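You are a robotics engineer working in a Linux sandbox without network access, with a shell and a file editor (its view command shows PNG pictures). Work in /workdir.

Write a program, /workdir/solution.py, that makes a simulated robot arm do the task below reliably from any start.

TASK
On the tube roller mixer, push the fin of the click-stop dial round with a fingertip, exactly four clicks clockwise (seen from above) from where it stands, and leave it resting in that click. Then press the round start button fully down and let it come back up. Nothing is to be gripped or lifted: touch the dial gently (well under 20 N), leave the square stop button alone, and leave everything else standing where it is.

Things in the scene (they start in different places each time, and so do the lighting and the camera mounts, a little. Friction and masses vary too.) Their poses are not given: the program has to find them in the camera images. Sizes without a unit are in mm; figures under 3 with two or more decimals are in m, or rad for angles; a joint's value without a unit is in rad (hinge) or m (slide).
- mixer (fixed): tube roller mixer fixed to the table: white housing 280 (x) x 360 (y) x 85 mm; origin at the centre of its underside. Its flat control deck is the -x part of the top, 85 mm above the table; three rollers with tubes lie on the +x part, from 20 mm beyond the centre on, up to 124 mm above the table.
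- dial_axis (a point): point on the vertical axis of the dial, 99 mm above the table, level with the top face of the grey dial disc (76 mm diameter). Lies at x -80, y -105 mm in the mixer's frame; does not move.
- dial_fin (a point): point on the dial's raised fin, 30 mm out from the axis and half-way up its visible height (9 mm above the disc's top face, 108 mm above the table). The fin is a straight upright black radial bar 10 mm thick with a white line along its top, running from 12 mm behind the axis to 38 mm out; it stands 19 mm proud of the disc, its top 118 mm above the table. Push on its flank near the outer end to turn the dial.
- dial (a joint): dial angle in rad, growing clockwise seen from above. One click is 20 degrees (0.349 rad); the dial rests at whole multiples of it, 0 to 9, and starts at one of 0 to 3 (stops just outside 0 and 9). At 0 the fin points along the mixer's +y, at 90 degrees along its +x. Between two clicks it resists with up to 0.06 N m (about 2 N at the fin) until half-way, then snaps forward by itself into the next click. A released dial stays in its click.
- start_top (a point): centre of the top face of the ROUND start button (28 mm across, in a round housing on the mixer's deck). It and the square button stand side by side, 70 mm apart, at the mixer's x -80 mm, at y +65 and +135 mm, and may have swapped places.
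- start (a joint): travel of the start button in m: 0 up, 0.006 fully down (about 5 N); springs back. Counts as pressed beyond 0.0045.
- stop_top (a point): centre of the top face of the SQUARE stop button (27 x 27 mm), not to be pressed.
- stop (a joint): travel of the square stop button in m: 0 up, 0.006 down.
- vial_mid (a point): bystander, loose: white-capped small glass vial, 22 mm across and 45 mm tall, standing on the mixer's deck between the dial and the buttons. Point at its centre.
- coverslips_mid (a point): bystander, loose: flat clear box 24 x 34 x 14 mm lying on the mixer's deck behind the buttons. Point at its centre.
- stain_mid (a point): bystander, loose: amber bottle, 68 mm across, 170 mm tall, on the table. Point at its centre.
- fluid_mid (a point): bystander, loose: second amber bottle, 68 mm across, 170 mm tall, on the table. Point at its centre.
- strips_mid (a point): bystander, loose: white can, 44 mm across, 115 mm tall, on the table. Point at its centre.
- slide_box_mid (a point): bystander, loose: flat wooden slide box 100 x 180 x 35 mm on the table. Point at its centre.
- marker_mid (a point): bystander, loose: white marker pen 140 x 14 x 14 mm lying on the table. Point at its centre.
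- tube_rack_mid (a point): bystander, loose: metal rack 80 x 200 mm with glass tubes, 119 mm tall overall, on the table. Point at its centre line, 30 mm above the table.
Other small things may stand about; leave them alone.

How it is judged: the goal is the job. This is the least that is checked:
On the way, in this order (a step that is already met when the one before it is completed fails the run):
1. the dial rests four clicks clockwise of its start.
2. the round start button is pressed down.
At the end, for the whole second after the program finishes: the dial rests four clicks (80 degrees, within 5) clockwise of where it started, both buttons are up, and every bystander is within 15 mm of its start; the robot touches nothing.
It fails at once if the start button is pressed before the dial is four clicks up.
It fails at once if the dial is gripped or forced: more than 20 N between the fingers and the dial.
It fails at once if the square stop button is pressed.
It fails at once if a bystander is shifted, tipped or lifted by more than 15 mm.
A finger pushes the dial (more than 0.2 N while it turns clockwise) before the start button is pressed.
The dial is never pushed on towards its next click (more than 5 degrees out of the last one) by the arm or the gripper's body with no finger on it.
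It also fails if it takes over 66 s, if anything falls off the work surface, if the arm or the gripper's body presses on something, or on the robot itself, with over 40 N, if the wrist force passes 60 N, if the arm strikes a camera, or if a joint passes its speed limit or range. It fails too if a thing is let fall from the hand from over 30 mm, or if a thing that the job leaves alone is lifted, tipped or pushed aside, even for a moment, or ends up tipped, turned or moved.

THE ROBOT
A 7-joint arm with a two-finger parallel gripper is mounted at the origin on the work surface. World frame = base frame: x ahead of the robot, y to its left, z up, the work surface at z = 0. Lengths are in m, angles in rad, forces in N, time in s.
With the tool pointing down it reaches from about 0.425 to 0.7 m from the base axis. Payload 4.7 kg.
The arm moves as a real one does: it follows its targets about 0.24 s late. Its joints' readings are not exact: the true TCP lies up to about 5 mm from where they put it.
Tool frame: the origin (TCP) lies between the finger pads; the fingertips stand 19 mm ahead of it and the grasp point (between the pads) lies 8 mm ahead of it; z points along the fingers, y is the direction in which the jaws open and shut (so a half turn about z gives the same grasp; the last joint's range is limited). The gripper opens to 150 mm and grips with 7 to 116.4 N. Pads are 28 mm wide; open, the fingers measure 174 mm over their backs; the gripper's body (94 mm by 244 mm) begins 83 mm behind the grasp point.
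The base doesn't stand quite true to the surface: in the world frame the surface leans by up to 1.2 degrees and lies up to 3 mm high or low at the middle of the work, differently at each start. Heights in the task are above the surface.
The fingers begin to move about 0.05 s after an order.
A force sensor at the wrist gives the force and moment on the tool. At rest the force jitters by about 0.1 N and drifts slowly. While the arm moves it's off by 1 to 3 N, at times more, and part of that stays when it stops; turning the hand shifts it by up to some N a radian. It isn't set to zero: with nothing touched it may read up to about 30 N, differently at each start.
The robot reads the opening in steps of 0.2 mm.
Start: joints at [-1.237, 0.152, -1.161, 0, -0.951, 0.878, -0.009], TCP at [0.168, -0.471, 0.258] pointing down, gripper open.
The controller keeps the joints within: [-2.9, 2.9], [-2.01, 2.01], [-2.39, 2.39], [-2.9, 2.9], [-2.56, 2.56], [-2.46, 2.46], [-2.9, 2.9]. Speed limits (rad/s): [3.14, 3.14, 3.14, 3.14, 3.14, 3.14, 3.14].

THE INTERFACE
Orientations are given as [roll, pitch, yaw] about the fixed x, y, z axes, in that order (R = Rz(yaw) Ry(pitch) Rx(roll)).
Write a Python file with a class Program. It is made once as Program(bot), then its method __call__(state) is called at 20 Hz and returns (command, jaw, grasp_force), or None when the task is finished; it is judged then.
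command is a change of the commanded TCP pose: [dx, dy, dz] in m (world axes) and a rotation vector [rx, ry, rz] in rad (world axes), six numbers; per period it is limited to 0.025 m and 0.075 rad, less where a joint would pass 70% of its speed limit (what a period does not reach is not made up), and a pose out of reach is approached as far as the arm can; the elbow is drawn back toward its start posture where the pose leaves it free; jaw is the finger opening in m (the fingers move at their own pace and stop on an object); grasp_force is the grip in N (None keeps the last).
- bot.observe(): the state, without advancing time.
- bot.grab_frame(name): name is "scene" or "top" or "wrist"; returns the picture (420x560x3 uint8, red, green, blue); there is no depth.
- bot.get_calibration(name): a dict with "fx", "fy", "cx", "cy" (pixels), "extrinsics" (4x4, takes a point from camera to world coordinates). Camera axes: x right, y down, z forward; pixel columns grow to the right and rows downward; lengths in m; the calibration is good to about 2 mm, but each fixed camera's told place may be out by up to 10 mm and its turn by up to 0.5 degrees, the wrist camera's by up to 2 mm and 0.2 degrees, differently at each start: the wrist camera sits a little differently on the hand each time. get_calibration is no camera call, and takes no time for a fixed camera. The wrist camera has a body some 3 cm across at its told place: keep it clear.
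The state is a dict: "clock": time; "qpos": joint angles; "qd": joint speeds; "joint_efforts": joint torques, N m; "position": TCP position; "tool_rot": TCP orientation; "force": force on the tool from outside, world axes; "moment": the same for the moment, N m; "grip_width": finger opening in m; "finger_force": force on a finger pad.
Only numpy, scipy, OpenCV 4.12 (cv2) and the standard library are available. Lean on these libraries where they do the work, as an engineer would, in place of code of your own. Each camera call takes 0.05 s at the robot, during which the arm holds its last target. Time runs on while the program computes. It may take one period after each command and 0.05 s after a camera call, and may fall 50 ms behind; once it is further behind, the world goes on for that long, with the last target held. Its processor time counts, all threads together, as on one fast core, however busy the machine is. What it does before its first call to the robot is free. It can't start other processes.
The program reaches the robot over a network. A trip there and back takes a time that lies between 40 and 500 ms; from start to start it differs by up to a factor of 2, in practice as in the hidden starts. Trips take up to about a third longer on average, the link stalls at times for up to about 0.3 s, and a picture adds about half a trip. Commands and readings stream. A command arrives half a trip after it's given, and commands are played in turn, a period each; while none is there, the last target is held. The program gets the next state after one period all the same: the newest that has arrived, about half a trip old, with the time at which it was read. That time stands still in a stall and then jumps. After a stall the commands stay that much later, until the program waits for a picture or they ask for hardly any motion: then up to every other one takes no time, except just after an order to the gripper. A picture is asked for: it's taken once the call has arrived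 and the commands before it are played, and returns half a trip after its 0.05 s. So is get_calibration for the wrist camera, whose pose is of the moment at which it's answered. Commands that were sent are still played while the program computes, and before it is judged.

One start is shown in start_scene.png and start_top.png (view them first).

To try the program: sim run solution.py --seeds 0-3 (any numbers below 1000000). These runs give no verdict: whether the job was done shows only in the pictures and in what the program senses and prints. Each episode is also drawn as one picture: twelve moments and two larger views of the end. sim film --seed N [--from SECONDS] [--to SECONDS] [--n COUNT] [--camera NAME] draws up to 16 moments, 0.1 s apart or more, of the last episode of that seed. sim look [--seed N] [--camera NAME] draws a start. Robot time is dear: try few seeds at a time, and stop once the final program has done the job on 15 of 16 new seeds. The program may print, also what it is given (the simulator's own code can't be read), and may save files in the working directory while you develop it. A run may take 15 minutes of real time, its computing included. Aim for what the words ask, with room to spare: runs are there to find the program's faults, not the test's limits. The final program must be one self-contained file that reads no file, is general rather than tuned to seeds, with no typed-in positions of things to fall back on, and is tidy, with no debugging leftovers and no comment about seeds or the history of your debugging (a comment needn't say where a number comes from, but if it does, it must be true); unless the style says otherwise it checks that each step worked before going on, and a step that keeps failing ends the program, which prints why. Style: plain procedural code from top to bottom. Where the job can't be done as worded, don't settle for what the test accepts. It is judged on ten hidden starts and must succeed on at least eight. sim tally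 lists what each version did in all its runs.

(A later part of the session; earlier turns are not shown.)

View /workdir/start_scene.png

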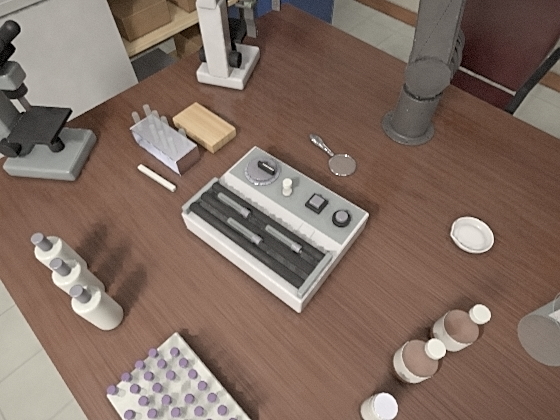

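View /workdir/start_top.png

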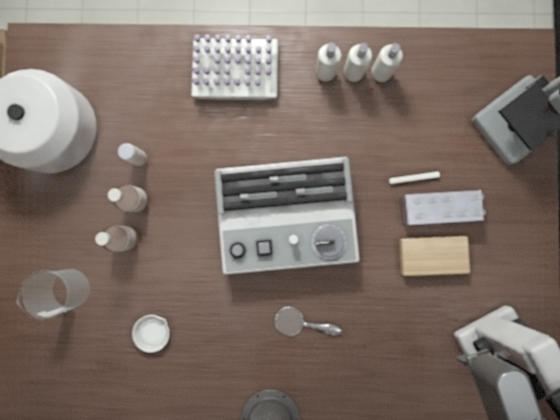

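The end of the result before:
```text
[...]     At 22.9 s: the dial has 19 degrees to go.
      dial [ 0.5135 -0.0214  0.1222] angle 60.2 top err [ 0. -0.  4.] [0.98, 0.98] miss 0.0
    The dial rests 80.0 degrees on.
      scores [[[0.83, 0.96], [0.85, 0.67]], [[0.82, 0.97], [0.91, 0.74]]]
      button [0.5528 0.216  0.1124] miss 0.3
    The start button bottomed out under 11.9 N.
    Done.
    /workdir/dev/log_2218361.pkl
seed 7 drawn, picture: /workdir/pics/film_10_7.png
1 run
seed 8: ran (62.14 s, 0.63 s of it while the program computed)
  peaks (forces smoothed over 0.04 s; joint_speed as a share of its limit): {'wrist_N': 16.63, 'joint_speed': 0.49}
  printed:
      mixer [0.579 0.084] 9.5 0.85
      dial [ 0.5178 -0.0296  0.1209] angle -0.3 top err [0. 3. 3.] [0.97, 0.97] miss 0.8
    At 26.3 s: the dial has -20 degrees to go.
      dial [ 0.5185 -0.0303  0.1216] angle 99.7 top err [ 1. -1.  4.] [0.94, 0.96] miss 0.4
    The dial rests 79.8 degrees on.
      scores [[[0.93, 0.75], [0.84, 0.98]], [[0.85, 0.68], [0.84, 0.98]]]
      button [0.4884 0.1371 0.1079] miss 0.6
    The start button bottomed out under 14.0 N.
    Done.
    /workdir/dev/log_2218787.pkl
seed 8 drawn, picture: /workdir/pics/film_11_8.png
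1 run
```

```bash
cd /workdir; cat solution.py; awk 'length>100' solution.py
```

```bash
cd /workdir; sim run solution.py --seeds 100-103
```

```text
"""Turn the mixer's dial four clicks clockwise with a fingertip, then press the round button.

The top camera gives the mixer's rough pose. The wrist camera measures the fin and the
buttons from two places each. The jaws stay shut throughout: the back of one fingertip
pushes the fin round, and the tips press the button until the wrist feels it bottom out.

The job is a generator that yields one command per period. Units are m, rad, s and N.
"""
from types import SimpleNamespace

import cv2
import numpy as np
from scipy.spatial.transform import Rotation

# The mixer, in its own frame.
DECK_Z = 0.085
ROW_X = -0.080                  # the dial and both buttons stand on this line
DIAL_Y = -0.105
BUTTON_YS = (0.065, 0.135)
BUTTON_Z = 0.106                # rough height of the caps, refined by triangulation
BUTTON_TRAVEL = 0.006
FIN_TOP_Z = 0.118
FIN_REACH = 0.038
FIN_MIDDLE = 0.013
FIN_HALF_WIDTH = 0.005
CLICK = np.radians(20)
CLICKS = 4
CLICK_TOLERANCE = np.radians(5)

# The hand.
TIP_AHEAD = 0.019               # fingertips ahead of the TCP
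FINGER_BACK = 0.012             # back of a shut fingertip from the tool axis
GRIP_FORCE = 20.0
CLEAR_Z = 0.180                 # TCP height at which the fingers clear all that is on the mixer
PERIOD = 0.05
TRIES = 3

# Looking.
VIEW_BEHIND = 0.095             # the TCP stands this far short of what the wrist camera looks at
VIEW_SIDES = (0.100, -0.050)    # sideways offsets of the two views of a stereo pair
DIAL_VIEW_Z = 0.215
BUTTON_VIEW_Z = 0.270
COARSE_RES = 0.004              # size of a pixel in rectified pictures
FINE_RES = 0.0004

# Pushing the fin.
PUSH_DEPTH = 0.010              # fingertips below the fin's top
PUSH_SKEW = np.radians(10)      # the finger is skewed so that it meets the fin's outer end
PUSH_INSET = 0.003              # the finger's middle lies this far inside that end
PUSH_GAP = 0.008                # clearance behind the fin on the way down and up
PUSH_SHORT = np.radians(2)      # the last bit is left to the click's own snap
PUSH_RATE = np.radians(16)      # mean rate of turn
PUSH_FORCE_LIMIT = 12.0

# Pressing the button.
PRESS_FROM = 0.006              # first stop above the measured top
PRESS_STEP = 0.0015
SPRING_FORCE = 1.0              # more than this means that the tips are on the button
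PRESS_FORCE = 9.0               # well above the spring's 5 N, so the button is on its stop


class Failure(Exception):
    """A step of the job did not work."""


# ---------------------------------------------------------------- geometry and vision

def turn(angle):
    """Rotation matrix in the plane."""
    c, s = np.cos(angle), np.sin(angle)
    return np.array([[c, -s], [s, c]])


def on_mixer(mixer, x, y, z):
    """World position of a point given in the mixer's frame."""
    return np.r_[mixer.point[:2] + turn(mixer.yaw) @ (x, y), z]


def template_grid(half_x, half_y, res):
    nx, ny = round(half_x / res), round(half_y / res)
    return np.meshgrid(np.arange(-nx, nx + 1) * res, np.arange(-ny, ny + 1) * res)


def soften(shades):
    return cv2.GaussianBlur(shades.astype(np.float32), (0, 0), 1.2)


def mixer_template():
    """White housing on a darker table, with the grey control panel and the black rollers."""
    x, y = template_grid(0.16, 0.20, COARSE_RES)
    panel = (abs(x - ROW_X) < 0.053) & (abs(y) < 0.172)
    rollers = (x > 0.018) & (x < 0.130) & (abs(y) < 0.165)
    housing = (abs(x) < 0.140) & (abs(y) < 0.180)
    return soften(np.select([panel, rollers, housing], [0.6, 0.25, 1.0], 0.3))


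def fin_template():
    """The white line on the fin's black top, pointing along x, centred on the fin's middle."""
    x, y = template_grid(0.0236, 0.0040, FINE_RES)
    return soften((abs(y) < 0.0013) & (x + FIN_MIDDLE > 0.0021))


def button_templates():
    """The round and the square cap, light on their dark housings."""
    x, y = template_grid(0.017, 0.017, FINE_RES)
    return soften(np.hypot(x, y) < 0.014), soften(np.maximum(abs(x), abs(y)) < 0.0135)


def rectify(view, centre, yaw, res, size):
    """Picture of the level plane through `centre`, with its columns counted along `yaw`."""
    axes = turn(yaw) * res
    corner = centre[:2] - axes @ (np.array(size) - 1) / 2
    plane = np.array([[*axes[0], corner[0]], [*axes[1], corner[1]], [0, 0, centre[2]], [0, 0, 1]])
    return cv2.warpPerspective(view.grey, view.projection @ plane, size,
                               flags=cv2.INTER_LINEAR | cv2.WARP_INVERSE_MAP)


def match(view, template, res, near, reach, yaws):
    """Best place and yaw of a template within `reach` of `near`, on the level plane through it."""
    margin = round(reach / res)
    size = (template.shape[1] + 2 * margin, template.shape[0] + 2 * margin)
    found = []
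    for yaw in yaws:
        scores = cv2.matchTemplate(rectify(view, near, yaw, res, size), template,
                                   cv2.TM_CCOEFF_NORMED)
        _, score, _, pixel = cv2.minMaxLoc(scores)
        shift = turn(yaw) @ (np.array(pixel) - margin) * res
        found.append(SimpleNamespace(score=score, point=near + np.r_[shift, 0], yaw=yaw))
    return max(found, key=lambda f: f.score)


def triangulate(views, points):
    """Where the rays from the views' cameras through `points` meet, and by how much they miss."""
    across = []
    for view, point in zip(views, points):
        ray = (point - view.origin) / np.linalg.norm(point - view.origin)
        across.append(np.eye(3) - np.outer(ray, ray))
    a = np.vstack(across)
    b = np.concatenate([m @ view.origin for m, view in zip(across, views)])
    point = np.linalg.lstsq(a, b, rcond=None)[0]
    return point, np.linalg.norm(a @ point - b)


def find_mixer(view):
    """The mixer's pose, searched for over the part of the table that the arm can reach."""
    template = mixer_template()
    mixer = match(view, template, COARSE_RES, np.array([0.56, 0.0, DECK_Z]), 0.25,
                  np.radians(np.arange(-60, 61, 3)))
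    mixer = match(view, template, COARSE_RES, mixer.point, 0.012,
                  mixer.yaw + np.radians(np.arange(-3, 3.1, 0.5)))
    if mixer.score < 0.55:
        raise Failure(f"the mixer is not in the top picture (match {mixer.score:.2f})")
    return mixer


def find_fin(view, mixer, near):
    """Where the dial's axis meets the fin's top, and the world yaw in which the fin points."""
    template = fin_template()
    fin = match(view, template, FINE_RES, near, 0.035,
                mixer.yaw + np.radians(np.arange(-100, 101, 4)))
    fin = match(view, template, FINE_RES, fin.point, 0.003,
                fin.yaw + np.radians(np.arange(-4, 4.1, 0.5)))
    if fin.score < 0.75:
        raise Failure(f"the fin is not in the wrist picture (match {fin.score:.2f})")
    fin.point[:2] -= turn(fin.yaw) @ (FIN_MIDDLE, 0)
    return fin


def measure_dial(views, mixer):
    """The dial's axis at the height of the fin's top, and the fin's yaw, from a stereo pair."""
    near = on_mixer(mixer, ROW_X, DIAL_Y, FIN_TOP_Z)
    fins = [find_fin(view, mixer, near) for view in views]
    axis, miss = triangulate(views, [fin.point for fin in fins])
    skew = abs(fins[0].yaw - fins[1].yaw)
    if miss > 0.003 or abs(axis[2] - FIN_TOP_Z) > 0.015 or skew > CLICK_TOLERANCE:
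        raise Failure("the two views of the dial disagree")
    return axis, np.mean([fin.yaw for fin in fins])


def find_round_button(view, mixer):
    """The round cap, told from the square one by matching both shapes at both places."""
    templates = button_templates()
    places = [[match(view, template, FINE_RES, on_mixer(mixer, ROW_X, y, BUTTON_Z), 0.025,
                     [mixer.yaw]) for template in templates] for y in BUTTON_YS]
    places.sort(key=lambda shapes: shapes[1].score - shapes[0].score)
    (start, start_as_square), (stop_as_round, stop) = places
    if start.score < max(0.6, start_as_square.score) or stop.score < max(0.6, stop_as_round.score):
        raise Failure("cannot tell the round button from the square one")
    return start


def measure_button(views, mixer):
    """Centre of the round button's top, from a stereo pair."""
    top, miss = triangulate(views, [find_round_button(view, mixer).point for view in views])
    if miss > 0.003 or abs(top[2] - BUTTON_Z) > 0.015:
        raise Failure("the two views of the round button disagree")
    return top


def photograph(arm, camera):
    picture = arm.bot.grab_frame(camera)
    cal = arm.bot.get_calibration(camera)
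    lens = np.array([[cal["fx"], 0, cal["cx"]], [0, cal["fy"], cal["cy"]], [0, 0, 1]])
    pose = np.array(cal["extrinsics"])
    return SimpleNamespace(grey=picture.min(axis=2).astype(np.float32), origin=pose[:3, 3],
                           projection=lens @ np.linalg.inv(pose)[:3])


# ---------------------------------------------------------------- motion
# A pose is [x, y, z, yaw] of the TCP with the tool pointing down; arm.pose is the commanded one.

def order(command):
    """One period's order to the robot, with the jaws shut."""
    return command, 0.0, GRIP_FORCE


def force_change(arm):
    return np.array(arm.state["force"]) - arm.free_force


def follow(arm, path, duration, force_limit=None):
    """Run along path(0..1), starting and stopping smoothly."""
    for u in np.linspace(0, 1, int(duration / PERIOD) + 2)[1:]:
        pose = path((1 - np.cos(np.pi * u)) / 2)
        change = pose - arm.pose
        arm.pose = pose
        yield order(np.r_[change[:3], 0, 0, change[3]])
        if force_limit and np.linalg.norm(force_change(arm)) > force_limit:
            raise Failure("the hand met more resistance than it should")


def move(arm, goal, speed=0.18, force_limit=None):
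    """Go to a pose in a straight line at the given mean speed."""
    start = arm.pose
    span = goal - start
    duration = max(np.linalg.norm(span[:3]) / speed + 0.3, abs(span[3]) / 0.9)
    yield from follow(arm, lambda u: start + u * span, duration, force_limit)


def settle(arm, dwell=0.6):
    """Wait until the state shows the arm `dwell` seconds after its last command was played."""
    arm.bot.get_calibration("wrist")    # answered only after all earlier commands are played
    played = arm.bot.observe()["clock"]
    while arm.state["clock"] < played + dwell:
        yield order(np.zeros(6))


def hover(arm, goal):
    """Come to rest exactly at a pose in free air, and zero the force reading there."""
    yield from move(arm, goal, speed=0.11)
    yield from settle(arm, 0.8)
    wanted = Rotation.from_euler("xyz", [np.pi, 0, goal[3]])
    twist = (wanted * Rotation.from_euler("xyz", arm.state["tool_rot"]).inv()).as_rotvec()
    offset = goal[:3] - arm.state["position"]
    if np.linalg.norm(offset) > 0.025:
        raise Failure("the arm did not reach its pose")
    if np.linalg.norm(offset) > 0.002 or np.linalg.norm(twist) > 0.01:
        for _ in range(10):
            yield order(np.r_[offset, twist] / 10)
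        yield from settle(arm, 0.8)
    arm.free_force = np.array(arm.state["force"])


def view_pose(mixer, side, y, z):
    """Pose that puts the row of controls, at `y`, where the hand does not hide the picture."""
    return np.r_[on_mixer(mixer, ROW_X + side, y - VIEW_BEHIND, z), mixer.yaw + 1.5 * np.pi]


def look(arm, pose):
    yield from move(arm, pose)
    yield from settle(arm)
    return photograph(arm, "wrist")


# ---------------------------------------------------------------- the job

def recover(arm, why):
    """Say what went wrong and lift the fingers clear of the controls."""
    print(f"At {arm.state['clock']:.1f} s: {why}.")
    yield from move(arm, np.r_[arm.pose[:2], max(arm.pose[2], CLEAR_Z), arm.pose[3]], speed=0.08)


def with_retries(arm, step, *args):
    for _ in range(TRIES - 1):
        try:
            return (yield from step(arm, *args))
        except Failure as why:
            yield from recover(arm, why)
    return (yield from step(arm, *args))


def survey_mixer(arm):
    yield order(np.zeros(6))
    return find_mixer(photograph(arm, "top"))


def survey_dial(arm, mixer):
    views = []
    for side in VIEW_SIDES:
        views.append((yield from look(arm, view_pose(mixer, side, DIAL_Y + 0.010, DIAL_VIEW_Z))))
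    return measure_dial(views, mixer)


def survey_button(arm, mixer):
    views = []
    for side in VIEW_SIDES[::-1]:
        pose = view_pose(mixer, side, np.mean(BUTTON_YS), BUTTON_VIEW_Z)
        views.append((yield from look(arm, pose)))
    return measure_button(views, mixer)


def push_pose(axis, fin_yaw, sense, gap=0.0, lift=0.0):
    """Pose with a fingertip's back `gap` behind the outer end of a fin pointing at `fin_yaw`.

    `sense` is 1 for a clockwise push and -1 for a push back.
    """
    corner = axis[:2] + turn(fin_yaw) @ (FIN_REACH, sense * FIN_HALF_WIDTH)
    face_yaw = fin_yaw - sense * PUSH_SKEW
    tcp = corner + turn(face_yaw) @ (-PUSH_INSET, sense * (FINGER_BACK + gap))
    return np.r_[tcp, axis[2] - PUSH_DEPTH + TIP_AHEAD + lift, face_yaw + np.pi]


def push_fin(arm, axis, from_yaw, to_yaw, short):
    """Come down behind the fin, sweep it round until `short` of `to_yaw`, back off and rise."""
    sense = np.sign(from_yaw - to_yaw)
    end_yaw = to_yaw + sense * short
    sweep = end_yaw - from_yaw
    yield from hover(arm, push_pose(axis, from_yaw, sense, PUSH_GAP, lift=0.030))
    yield from move(arm, push_pose(axis, from_yaw, sense, PUSH_GAP), 0.025, PUSH_FORCE_LIMIT)
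    yield from move(arm, push_pose(axis, from_yaw, sense), 0.008, PUSH_FORCE_LIMIT)
    yield from follow(arm, lambda u: push_pose(axis, from_yaw + u * sweep, sense),
                      abs(sweep) / PUSH_RATE, PUSH_FORCE_LIMIT)
    yield from settle(arm, 0.4)
    yield from move(arm, push_pose(axis, end_yaw, sense, PUSH_GAP, lift=0.003), speed=0.02)
    yield from move(arm, push_pose(axis, end_yaw, sense, PUSH_GAP, lift=0.045), speed=0.08)


def turn_dial(arm, mixer, axis, fin_yaw):
    """Push the dial on by four clicks, and see that it rests there."""
    goal_yaw = fin_yaw - CLICKS * CLICK
    for attempt in range(TRIES):
        if attempt:
            axis, fin_yaw = yield from with_retries(arm, survey_dial, mixer)
        try:
            if abs(fin_yaw - goal_yaw) > CLICK_TOLERANCE:
                yield from push_fin(arm, axis, fin_yaw, goal_yaw, 0.0 if attempt else PUSH_SHORT)
            view = yield from look(arm, view_pose(mixer, 0.0, DIAL_Y, DIAL_VIEW_Z))
            to_go = find_fin(view, mixer, axis).yaw - goal_yaw
            if abs(to_go) > CLICK_TOLERANCE:
                raise Failure(f"the dial has {np.degrees(to_go):.0f} degrees to go")
            print(f"The dial rests {np.degrees(CLICKS * CLICK - to_go):.1f} degrees on.")
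            return
        except Failure as why:
            yield from recover(arm, why)
    raise Failure("the dial would not come to rest four clicks on")


def press_button(arm, mixer):
    """Step down onto the round button until it bottoms out, then let it come back up."""
    top = yield from survey_button(arm, mixer)
    up = np.array([0, 0, 1.0, 0])
    touching = np.r_[top, arm.pose[3]] + TIP_AHEAD * up
    yield from hover(arm, touching + 0.018 * up)

    free_z = arm.state["position"][2]
    for height in np.arange(PRESS_FROM, -BUTTON_TRAVEL - 0.010, -PRESS_STEP):
        yield from move(arm, touching + height * up, speed=0.03)
        yield from settle(arm, 0.35)
        z, force = arm.state["position"][2], force_change(arm)[2]
        if force < SPRING_FORCE:
            free_z = z
        if force > PRESS_FORCE:
            break
    else:
        raise Failure("the start button did not bottom out")
    if free_z - z < BUTTON_TRAVEL / 2:
        raise Failure("the fingertips met something that does not give like the button")
    print(f"The start button bottomed out under {force:.1f} N.")

    # With the fingertips most of the way back up, the spring must still be pushing on them.
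    yield from move(arm, np.r_[touching[:2], z + 0.004, touching[3]], speed=0.02)
    yield from settle(arm, 0.35)
    if force_change(arm)[2] < SPRING_FORCE:
        raise Failure("the start button did not follow the fingertips up")
    yield from move(arm, np.r_[touching[:2], CLEAR_Z, touching[3]], speed=0.06)


def job(arm):
    arm.pose = np.r_[arm.state["position"], arm.state["tool_rot"][2]]
    try:
        mixer = yield from with_retries(arm, survey_mixer)

        # Leave the parking place, with its tall neighbours, before turning the wide hand.
        yield from move(arm, arm.pose + np.r_[0.25 * (mixer.point[:2] - arm.pose[:2]), 0, 0])
        axis, fin_yaw = yield from with_retries(arm, survey_dial, mixer)
        mixer.point += axis - on_mixer(mixer, ROW_X, DIAL_Y, FIN_TOP_Z)

        yield from turn_dial(arm, mixer, axis, fin_yaw)
        yield from with_retries(arm, press_button, mixer)
        print("Done.")
    except Failure as why:
        yield from recover(arm, f"giving up, {why}")
    yield from settle(arm)


class Program:
    def __init__(self, bot):
        self.arm = SimpleNamespace(bot=bot, state=None, pose=None, free_force=None)
        self.steps = job(self.arm)

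    def __call__(self, state):
        self.arm.state = state
        return next(self.steps, None)
```

```text
seed 100: ran (44.88 s, 0.17 s of it while the program computed)
  peaks (forces smoothed over 0.04 s; joint_speed as a share of its limit): {'wrist_N': 15.02, 'joint_speed': 0.47}
  printed:
    The dial rests 80.5 degrees on.
    The start button bottomed out under 15.0 N.
    Done.
seed 101: ran (42.93 s, 0.23 s of it while the program computed)
  peaks (forces smoothed over 0.04 s; joint_speed as a share of its limit): {'wrist_N': 11.23, 'joint_speed': 0.49}
  printed:
    The dial rests 80.3 degrees on.
    The start button bottomed out under 10.6 N.
    Done.
seed 102: ran (42.08 s, 0.19 s of it while the program computed)
  peaks (forces smoothed over 0.04 s; joint_speed as a share of its limit): {'wrist_N': 12.59, 'joint_speed': 0.51}
  printed:
    The dial rests 79.2 degrees on.
    The start button bottomed out under 9.9 N.
    Done.
seed 103: ran (42.76 s, 0.18 s of it while the program computed)
  peaks (forces smoothed over 0.04 s; joint_speed as a share of its limit): {'wrist_N': 12.8, 'joint_speed': 0.49}
  printed:
    The dial rests 80.5 degrees on.
    The start button bottomed out under 12.6 N.
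    Done.
seed 100 drawn, picture: /workdir/pics/film_15_100.png
seed 101 drawn, picture: /workdir/pics/film_15_101.png
seed 102 drawn, picture: /workdir/pics/film_15_102.png
seed 103 drawn, picture: /workdir/pics/film_15_103.png
4 run
```

View /workdir/pics/film_15_100.png

```bash
cd /workdir; sim film --seed 101 --from 0 --to 42 --n 16 --camera top; sim film --seed 102 --from 11 --to 23 --n 12 --camera scene
```

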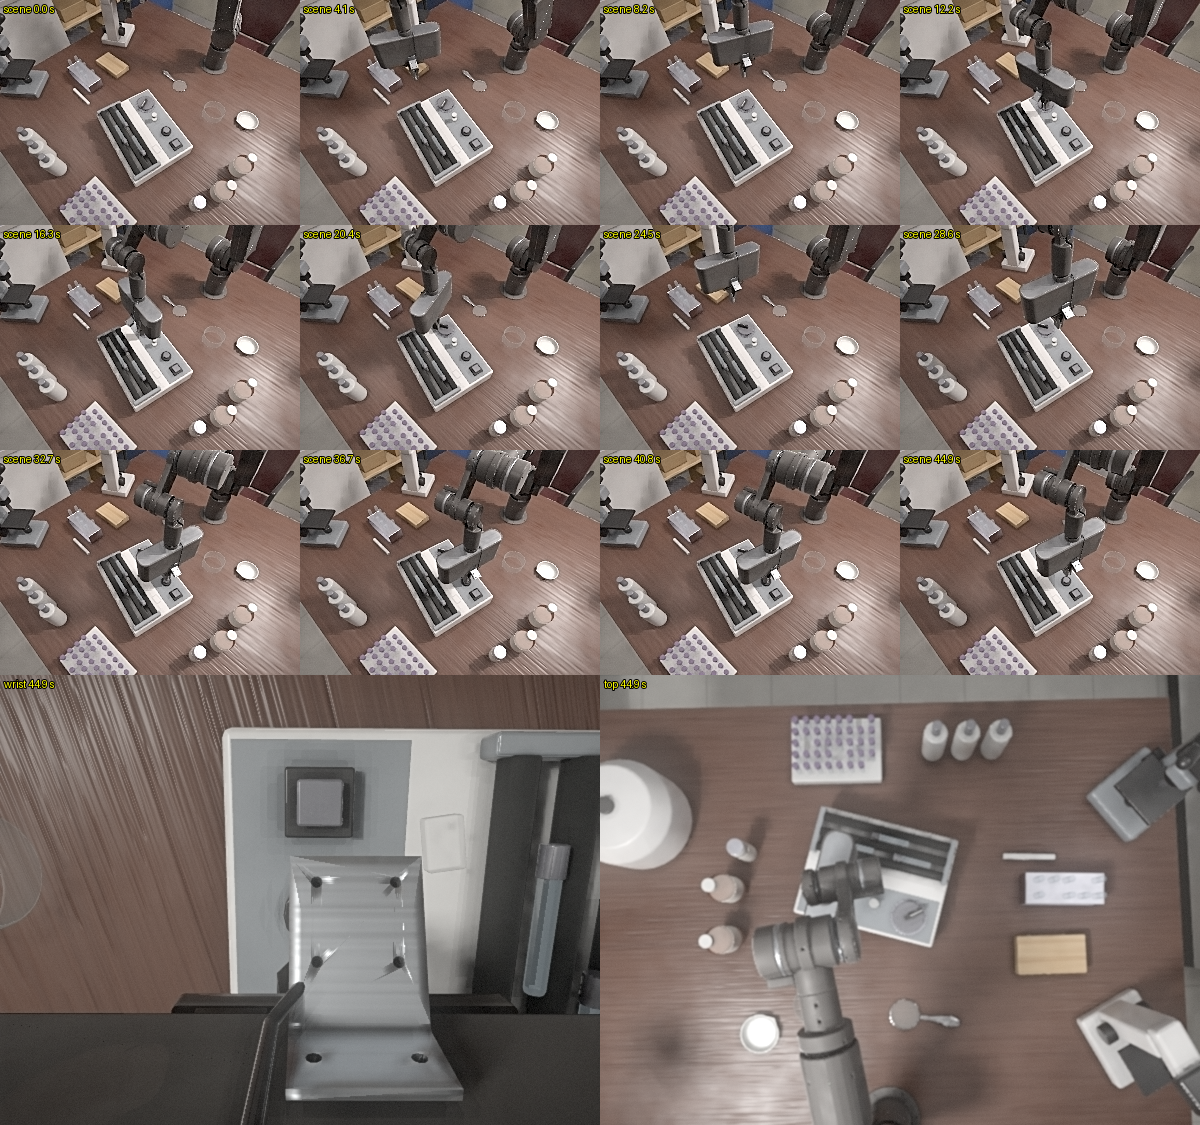

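```text
picture: /workdir/pics/part_0_101.png
picture: /workdir/pics/part_1_102.png
```

View /workdir/pics/part_0_101.png

View /workdir/pics/part_1_102.png

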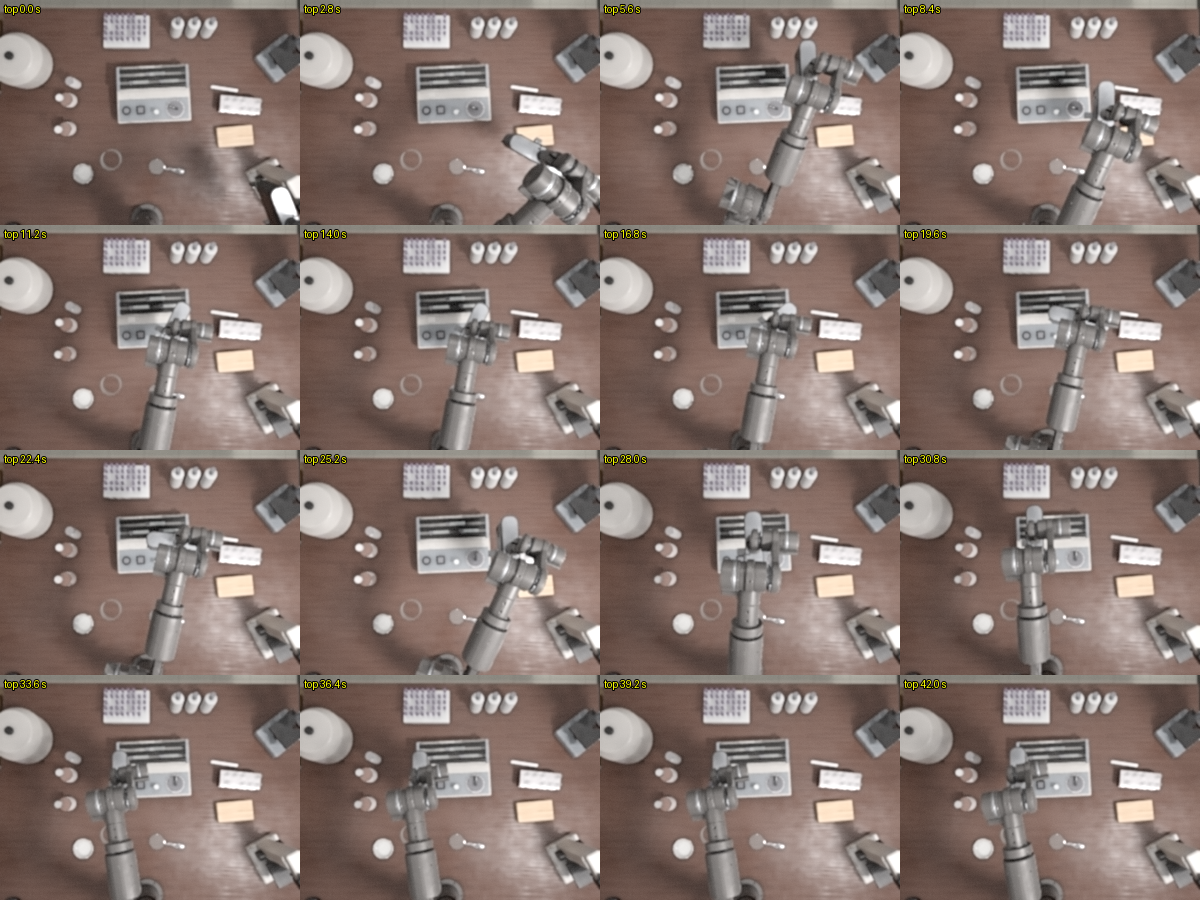

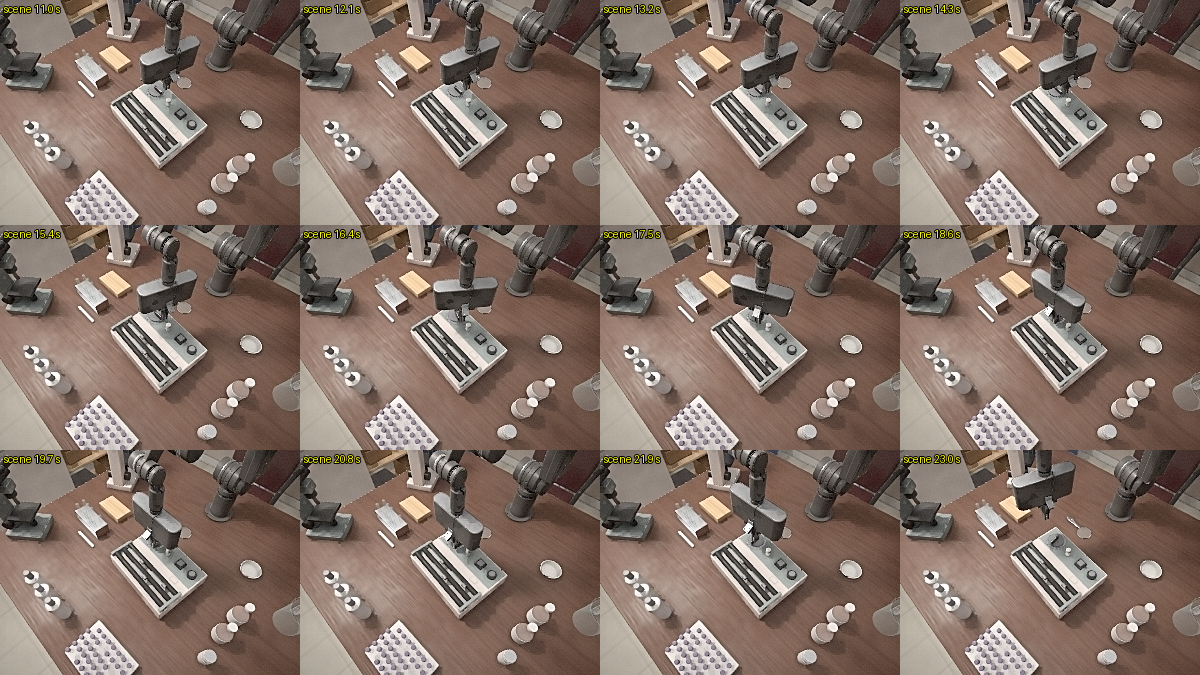

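```bash
cd /workdir; sim run solution.py --seeds 104-109
```

```text
seed 104: ran (43.95 s, 0.19 s of it while the program computed)
  peaks (forces smoothed over 0.04 s; joint_speed as a share of its limit): {'wrist_N': 16.92, 'joint_speed': 0.5}
  printed:
    The dial rests 79.8 degrees on.
    The start button bottomed out under 13.9 N.
    Done.
seed 105: ran (45.78 s, 0.24 s of it while the program computed)
  peaks (forces smoothed over 0.04 s; joint_speed as a share of its limit): {'wrist_N': 16.25, 'joint_speed': 0.48}
  printed:
    The dial rests 80.5 degrees on.
    The start button bottomed out under 13.6 N.
    Done.
seed 106: ran (43.43 s, 0.18 s of it while the program computed)
  peaks (forces smoothed over 0.04 s; joint_speed as a share of its limit): {'wrist_N': 14.47, 'joint_speed': 0.49}
  printed:
    The dial rests 80.0 degrees on.
    The start button bottomed out under 11.2 N.
    Done.
seed 107: ran (44.18 s, 0.17 s of it while the program computed)
  peaks (forces smoothed over 0.04 s; joint_speed as a share of its limit): {'wrist_N': 13.14, 'joint_speed': 0.47}
  printed:
    The dial rests 79.8 degrees on.
    The start button bottomed out under 10.2 N.
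    Done.
seed 108: ran (42.79 s, 0.17 s of it while the program computed)
  peaks (forces smoothed over 0.04 s; joint_speed as a share of its limit): {'wrist_N': 13.59, 'joint_speed': 0.48}
  printed:
    The dial rests 80.2 degrees on.
    The start button bottomed out under 9.9 N.
    Done.
seed 109: ran (44.64 s, 0.18 s of it while the program computed)
  peaks (forces smoothed over 0.04 s; joint_speed as a share of its limit): {'wrist_N': 14.15, 'joint_speed': 0.47}
  printed:
    The dial rests 80.0 degrees on.
    The start button bottomed out under 11.5 N.
    Done.
seed 104 drawn, picture: /workdir/pics/film_21_104.png
seed 105 drawn, picture: /workdir/pics/film_21_105.png
seed 106 drawn, picture: /workdir/pics/film_21_106.png
seed 107 drawn, picture: /workdir/pics/film_21_107.png
seed 108 drawn, picture: /workdir/pics/film_21_108.png
seed 109 drawn, picture: /workdir/pics/film_21_109.png
6 run
```

```bash
cd /workdir; sim run solution.py --seeds 110-115; sim tally; python3 -c "
import cv2,glob,numpy as np
for k,rng in enumerate((range(100,108),range(108,116))):
    t=[]
    for s in rng:
        im=cv2.imread(glob.glob(f'pics/film_*_{s}.png')[0])
        a=cv2.resize(im[20:225,40:290],(410,336),interpolation=cv2.INTER_CUBIC)
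        b=im[675:1011,120:500];c=im[740:1076,680:1130]
        r=np.hstack([a,b,c]);cv2.putText(r,str(s),(5,25),0,.9,(0,255,255),2);t.append(cv2.resize(r,None,fx=.8,fy=.8,interpolation=cv2.INTER_AREA))
    cv2.imwrite(f'dev/ends{k}.png',np.vstack([np.hstack(t[i:i+2]) for i in range(0,8,2)]))
"
```

View /workdir/dev/ends0.png

View /workdir/dev/ends1.png

```text
seed 110: ran (44.57 s, 0.25 s of it while the program computed)
  peaks (forces smoothed over 0.04 s; joint_speed as a share of its limit): {'wrist_N': 13.9, 'joint_speed': 0.47}
  printed:
    The dial rests 81.0 degrees on.
    The start button bottomed out under 13.7 N.
    Done.
seed 111: ran (43.6 s, 0.24 s of it while the program computed)
  peaks (forces smoothed over 0.04 s; joint_speed as a share of its limit): {'wrist_N': 16.8, 'joint_speed': 0.48}
  printed:
    The dial rests 79.8 degrees on.
    The start button bottomed out under 13.6 N.
    Done.
seed 112: ran (43.3 s, 0.23 s of it while the program computed)
  peaks (forces smoothed over 0.04 s; joint_speed as a share of its limit): {'wrist_N': 9.83, 'joint_speed': 0.5}
  printed:
    The dial rests 80.5 degrees on.
    The start button bottomed out under 9.4 N.
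    Done.
seed 113: ran (43.08 s, 0.25 s of it while the program computed)
  peaks (forces smoothed over 0.04 s; joint_speed as a share of its limit): {'wrist_N': 15.69, 'joint_speed': 0.51}
  printed:
    The dial rests 80.2 degrees on.
    The start button bottomed out under 12.6 N.
    Done.
seed 114: ran (44.44 s, 0.17 s of it while the program computed)
  peaks (forces smoothed over 0.04 s; joint_speed as a share of its limit): {'wrist_N': 12.4, 'joint_speed': 0.47}
  printed:
    The dial rests 80.0 degrees on.
    The start button bottomed out under 12.2 N.
    Done.
seed 115: ran (43.2 s, 0.18 s of it while the program computed)
  peaks (forces smoothed over 0.04 s; joint_speed as a share of its limit): {'wrist_N': 14.62, 'joint_speed': 0.49}
  printed:
    The dial rests 80.8 degrees on.
    The start button bottomed out under 11.7 N.
    Done.
seed 110 drawn, picture: /workdir/pics/film_27_110.png
seed 111 drawn, picture: /workdir/pics/film_27_111.png
seed 112 drawn, picture: /workdir/pics/film_27_112.png
seed 113 drawn, picture: /workdir/pics/film_27_113.png
seed 114 drawn, picture: /workdir/pics/film_27_114.png
seed 115 drawn, picture: /workdir/pics/film_27_115.png
6 run
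version 1, dev/p0.py: 1 runs, on seeds 1; peak wrist force 4 N, highest fall 0 mm, largest shift of a thing to be left alone 0 mm
version 2, dev/p1.py: 1 runs, on seeds 1; peak wrist force 5 N, highest fall 0 mm, largest shift of a thing to be left alone 0 mm
version 3, dev/logged.py: 1 runs, on seeds 1; peak wrist force 5 N, highest fall 0 mm, largest shift of a thing to be left alone 0 mm
version 4, dev/logged.py: 2 runs, on seeds 1-2; peak wrist force 13 N, highest fall 0 mm, largest shift of a thing to be left alone 0 mm
version 5, dev/touching.py: 4 runs, on seeds 3-6; peak wrist force 15 N, highest fall 0 mm, largest shift of a thing to be left alone 0 mm
version 6, dev/fault.py: 1 runs, on seeds 7; peak wrist force 15 N, highest fall 0 mm, largest shift of a thing to be left alone 0 mm
version 7, dev/fault.py: 1 runs, on seeds 8; peak wrist force 17 N, highest fall 0 mm, largest shift of a thing to be left alone 0 mm
version 8, solution.py as it stands: 16 runs, on seeds 100-115; peak wrist force 17 N, highest fall 0 mm, largest shift of a thing to be left alone 0 mm
```

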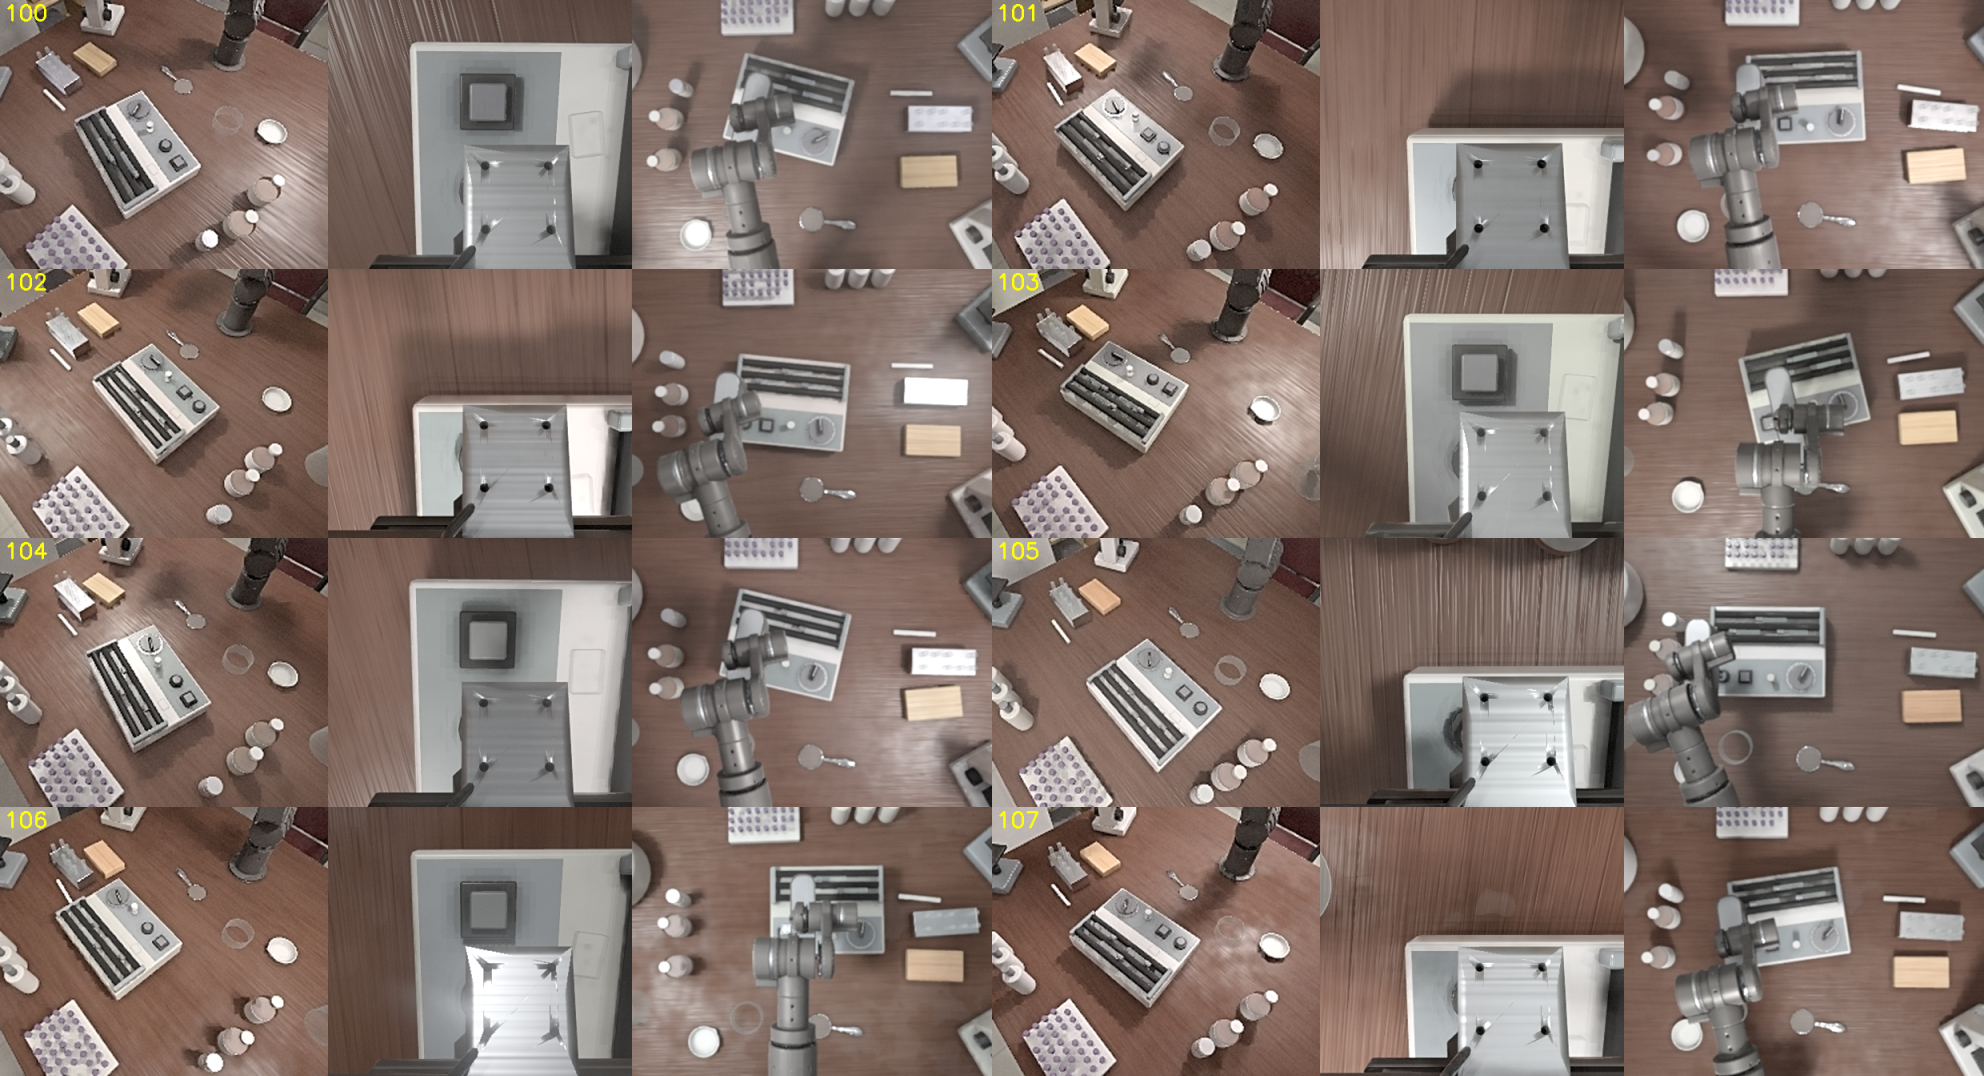

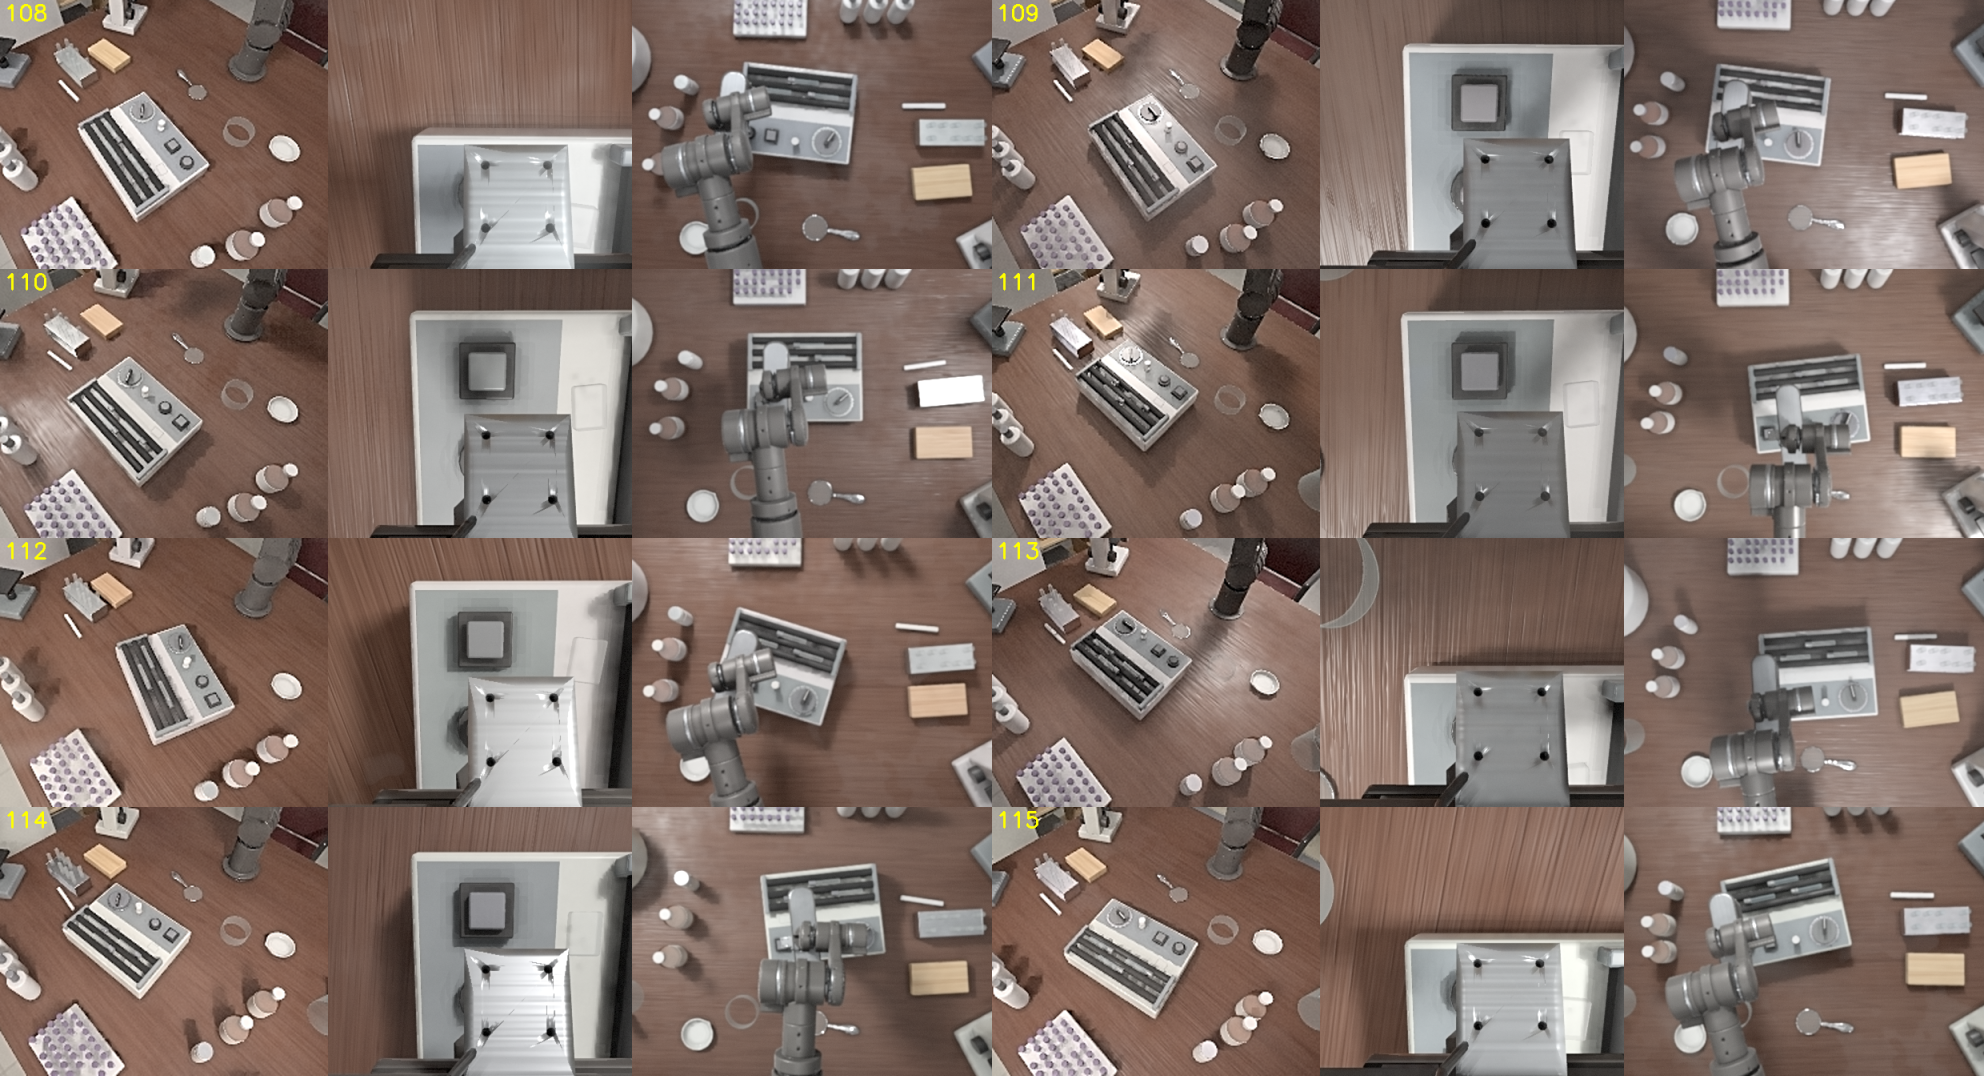

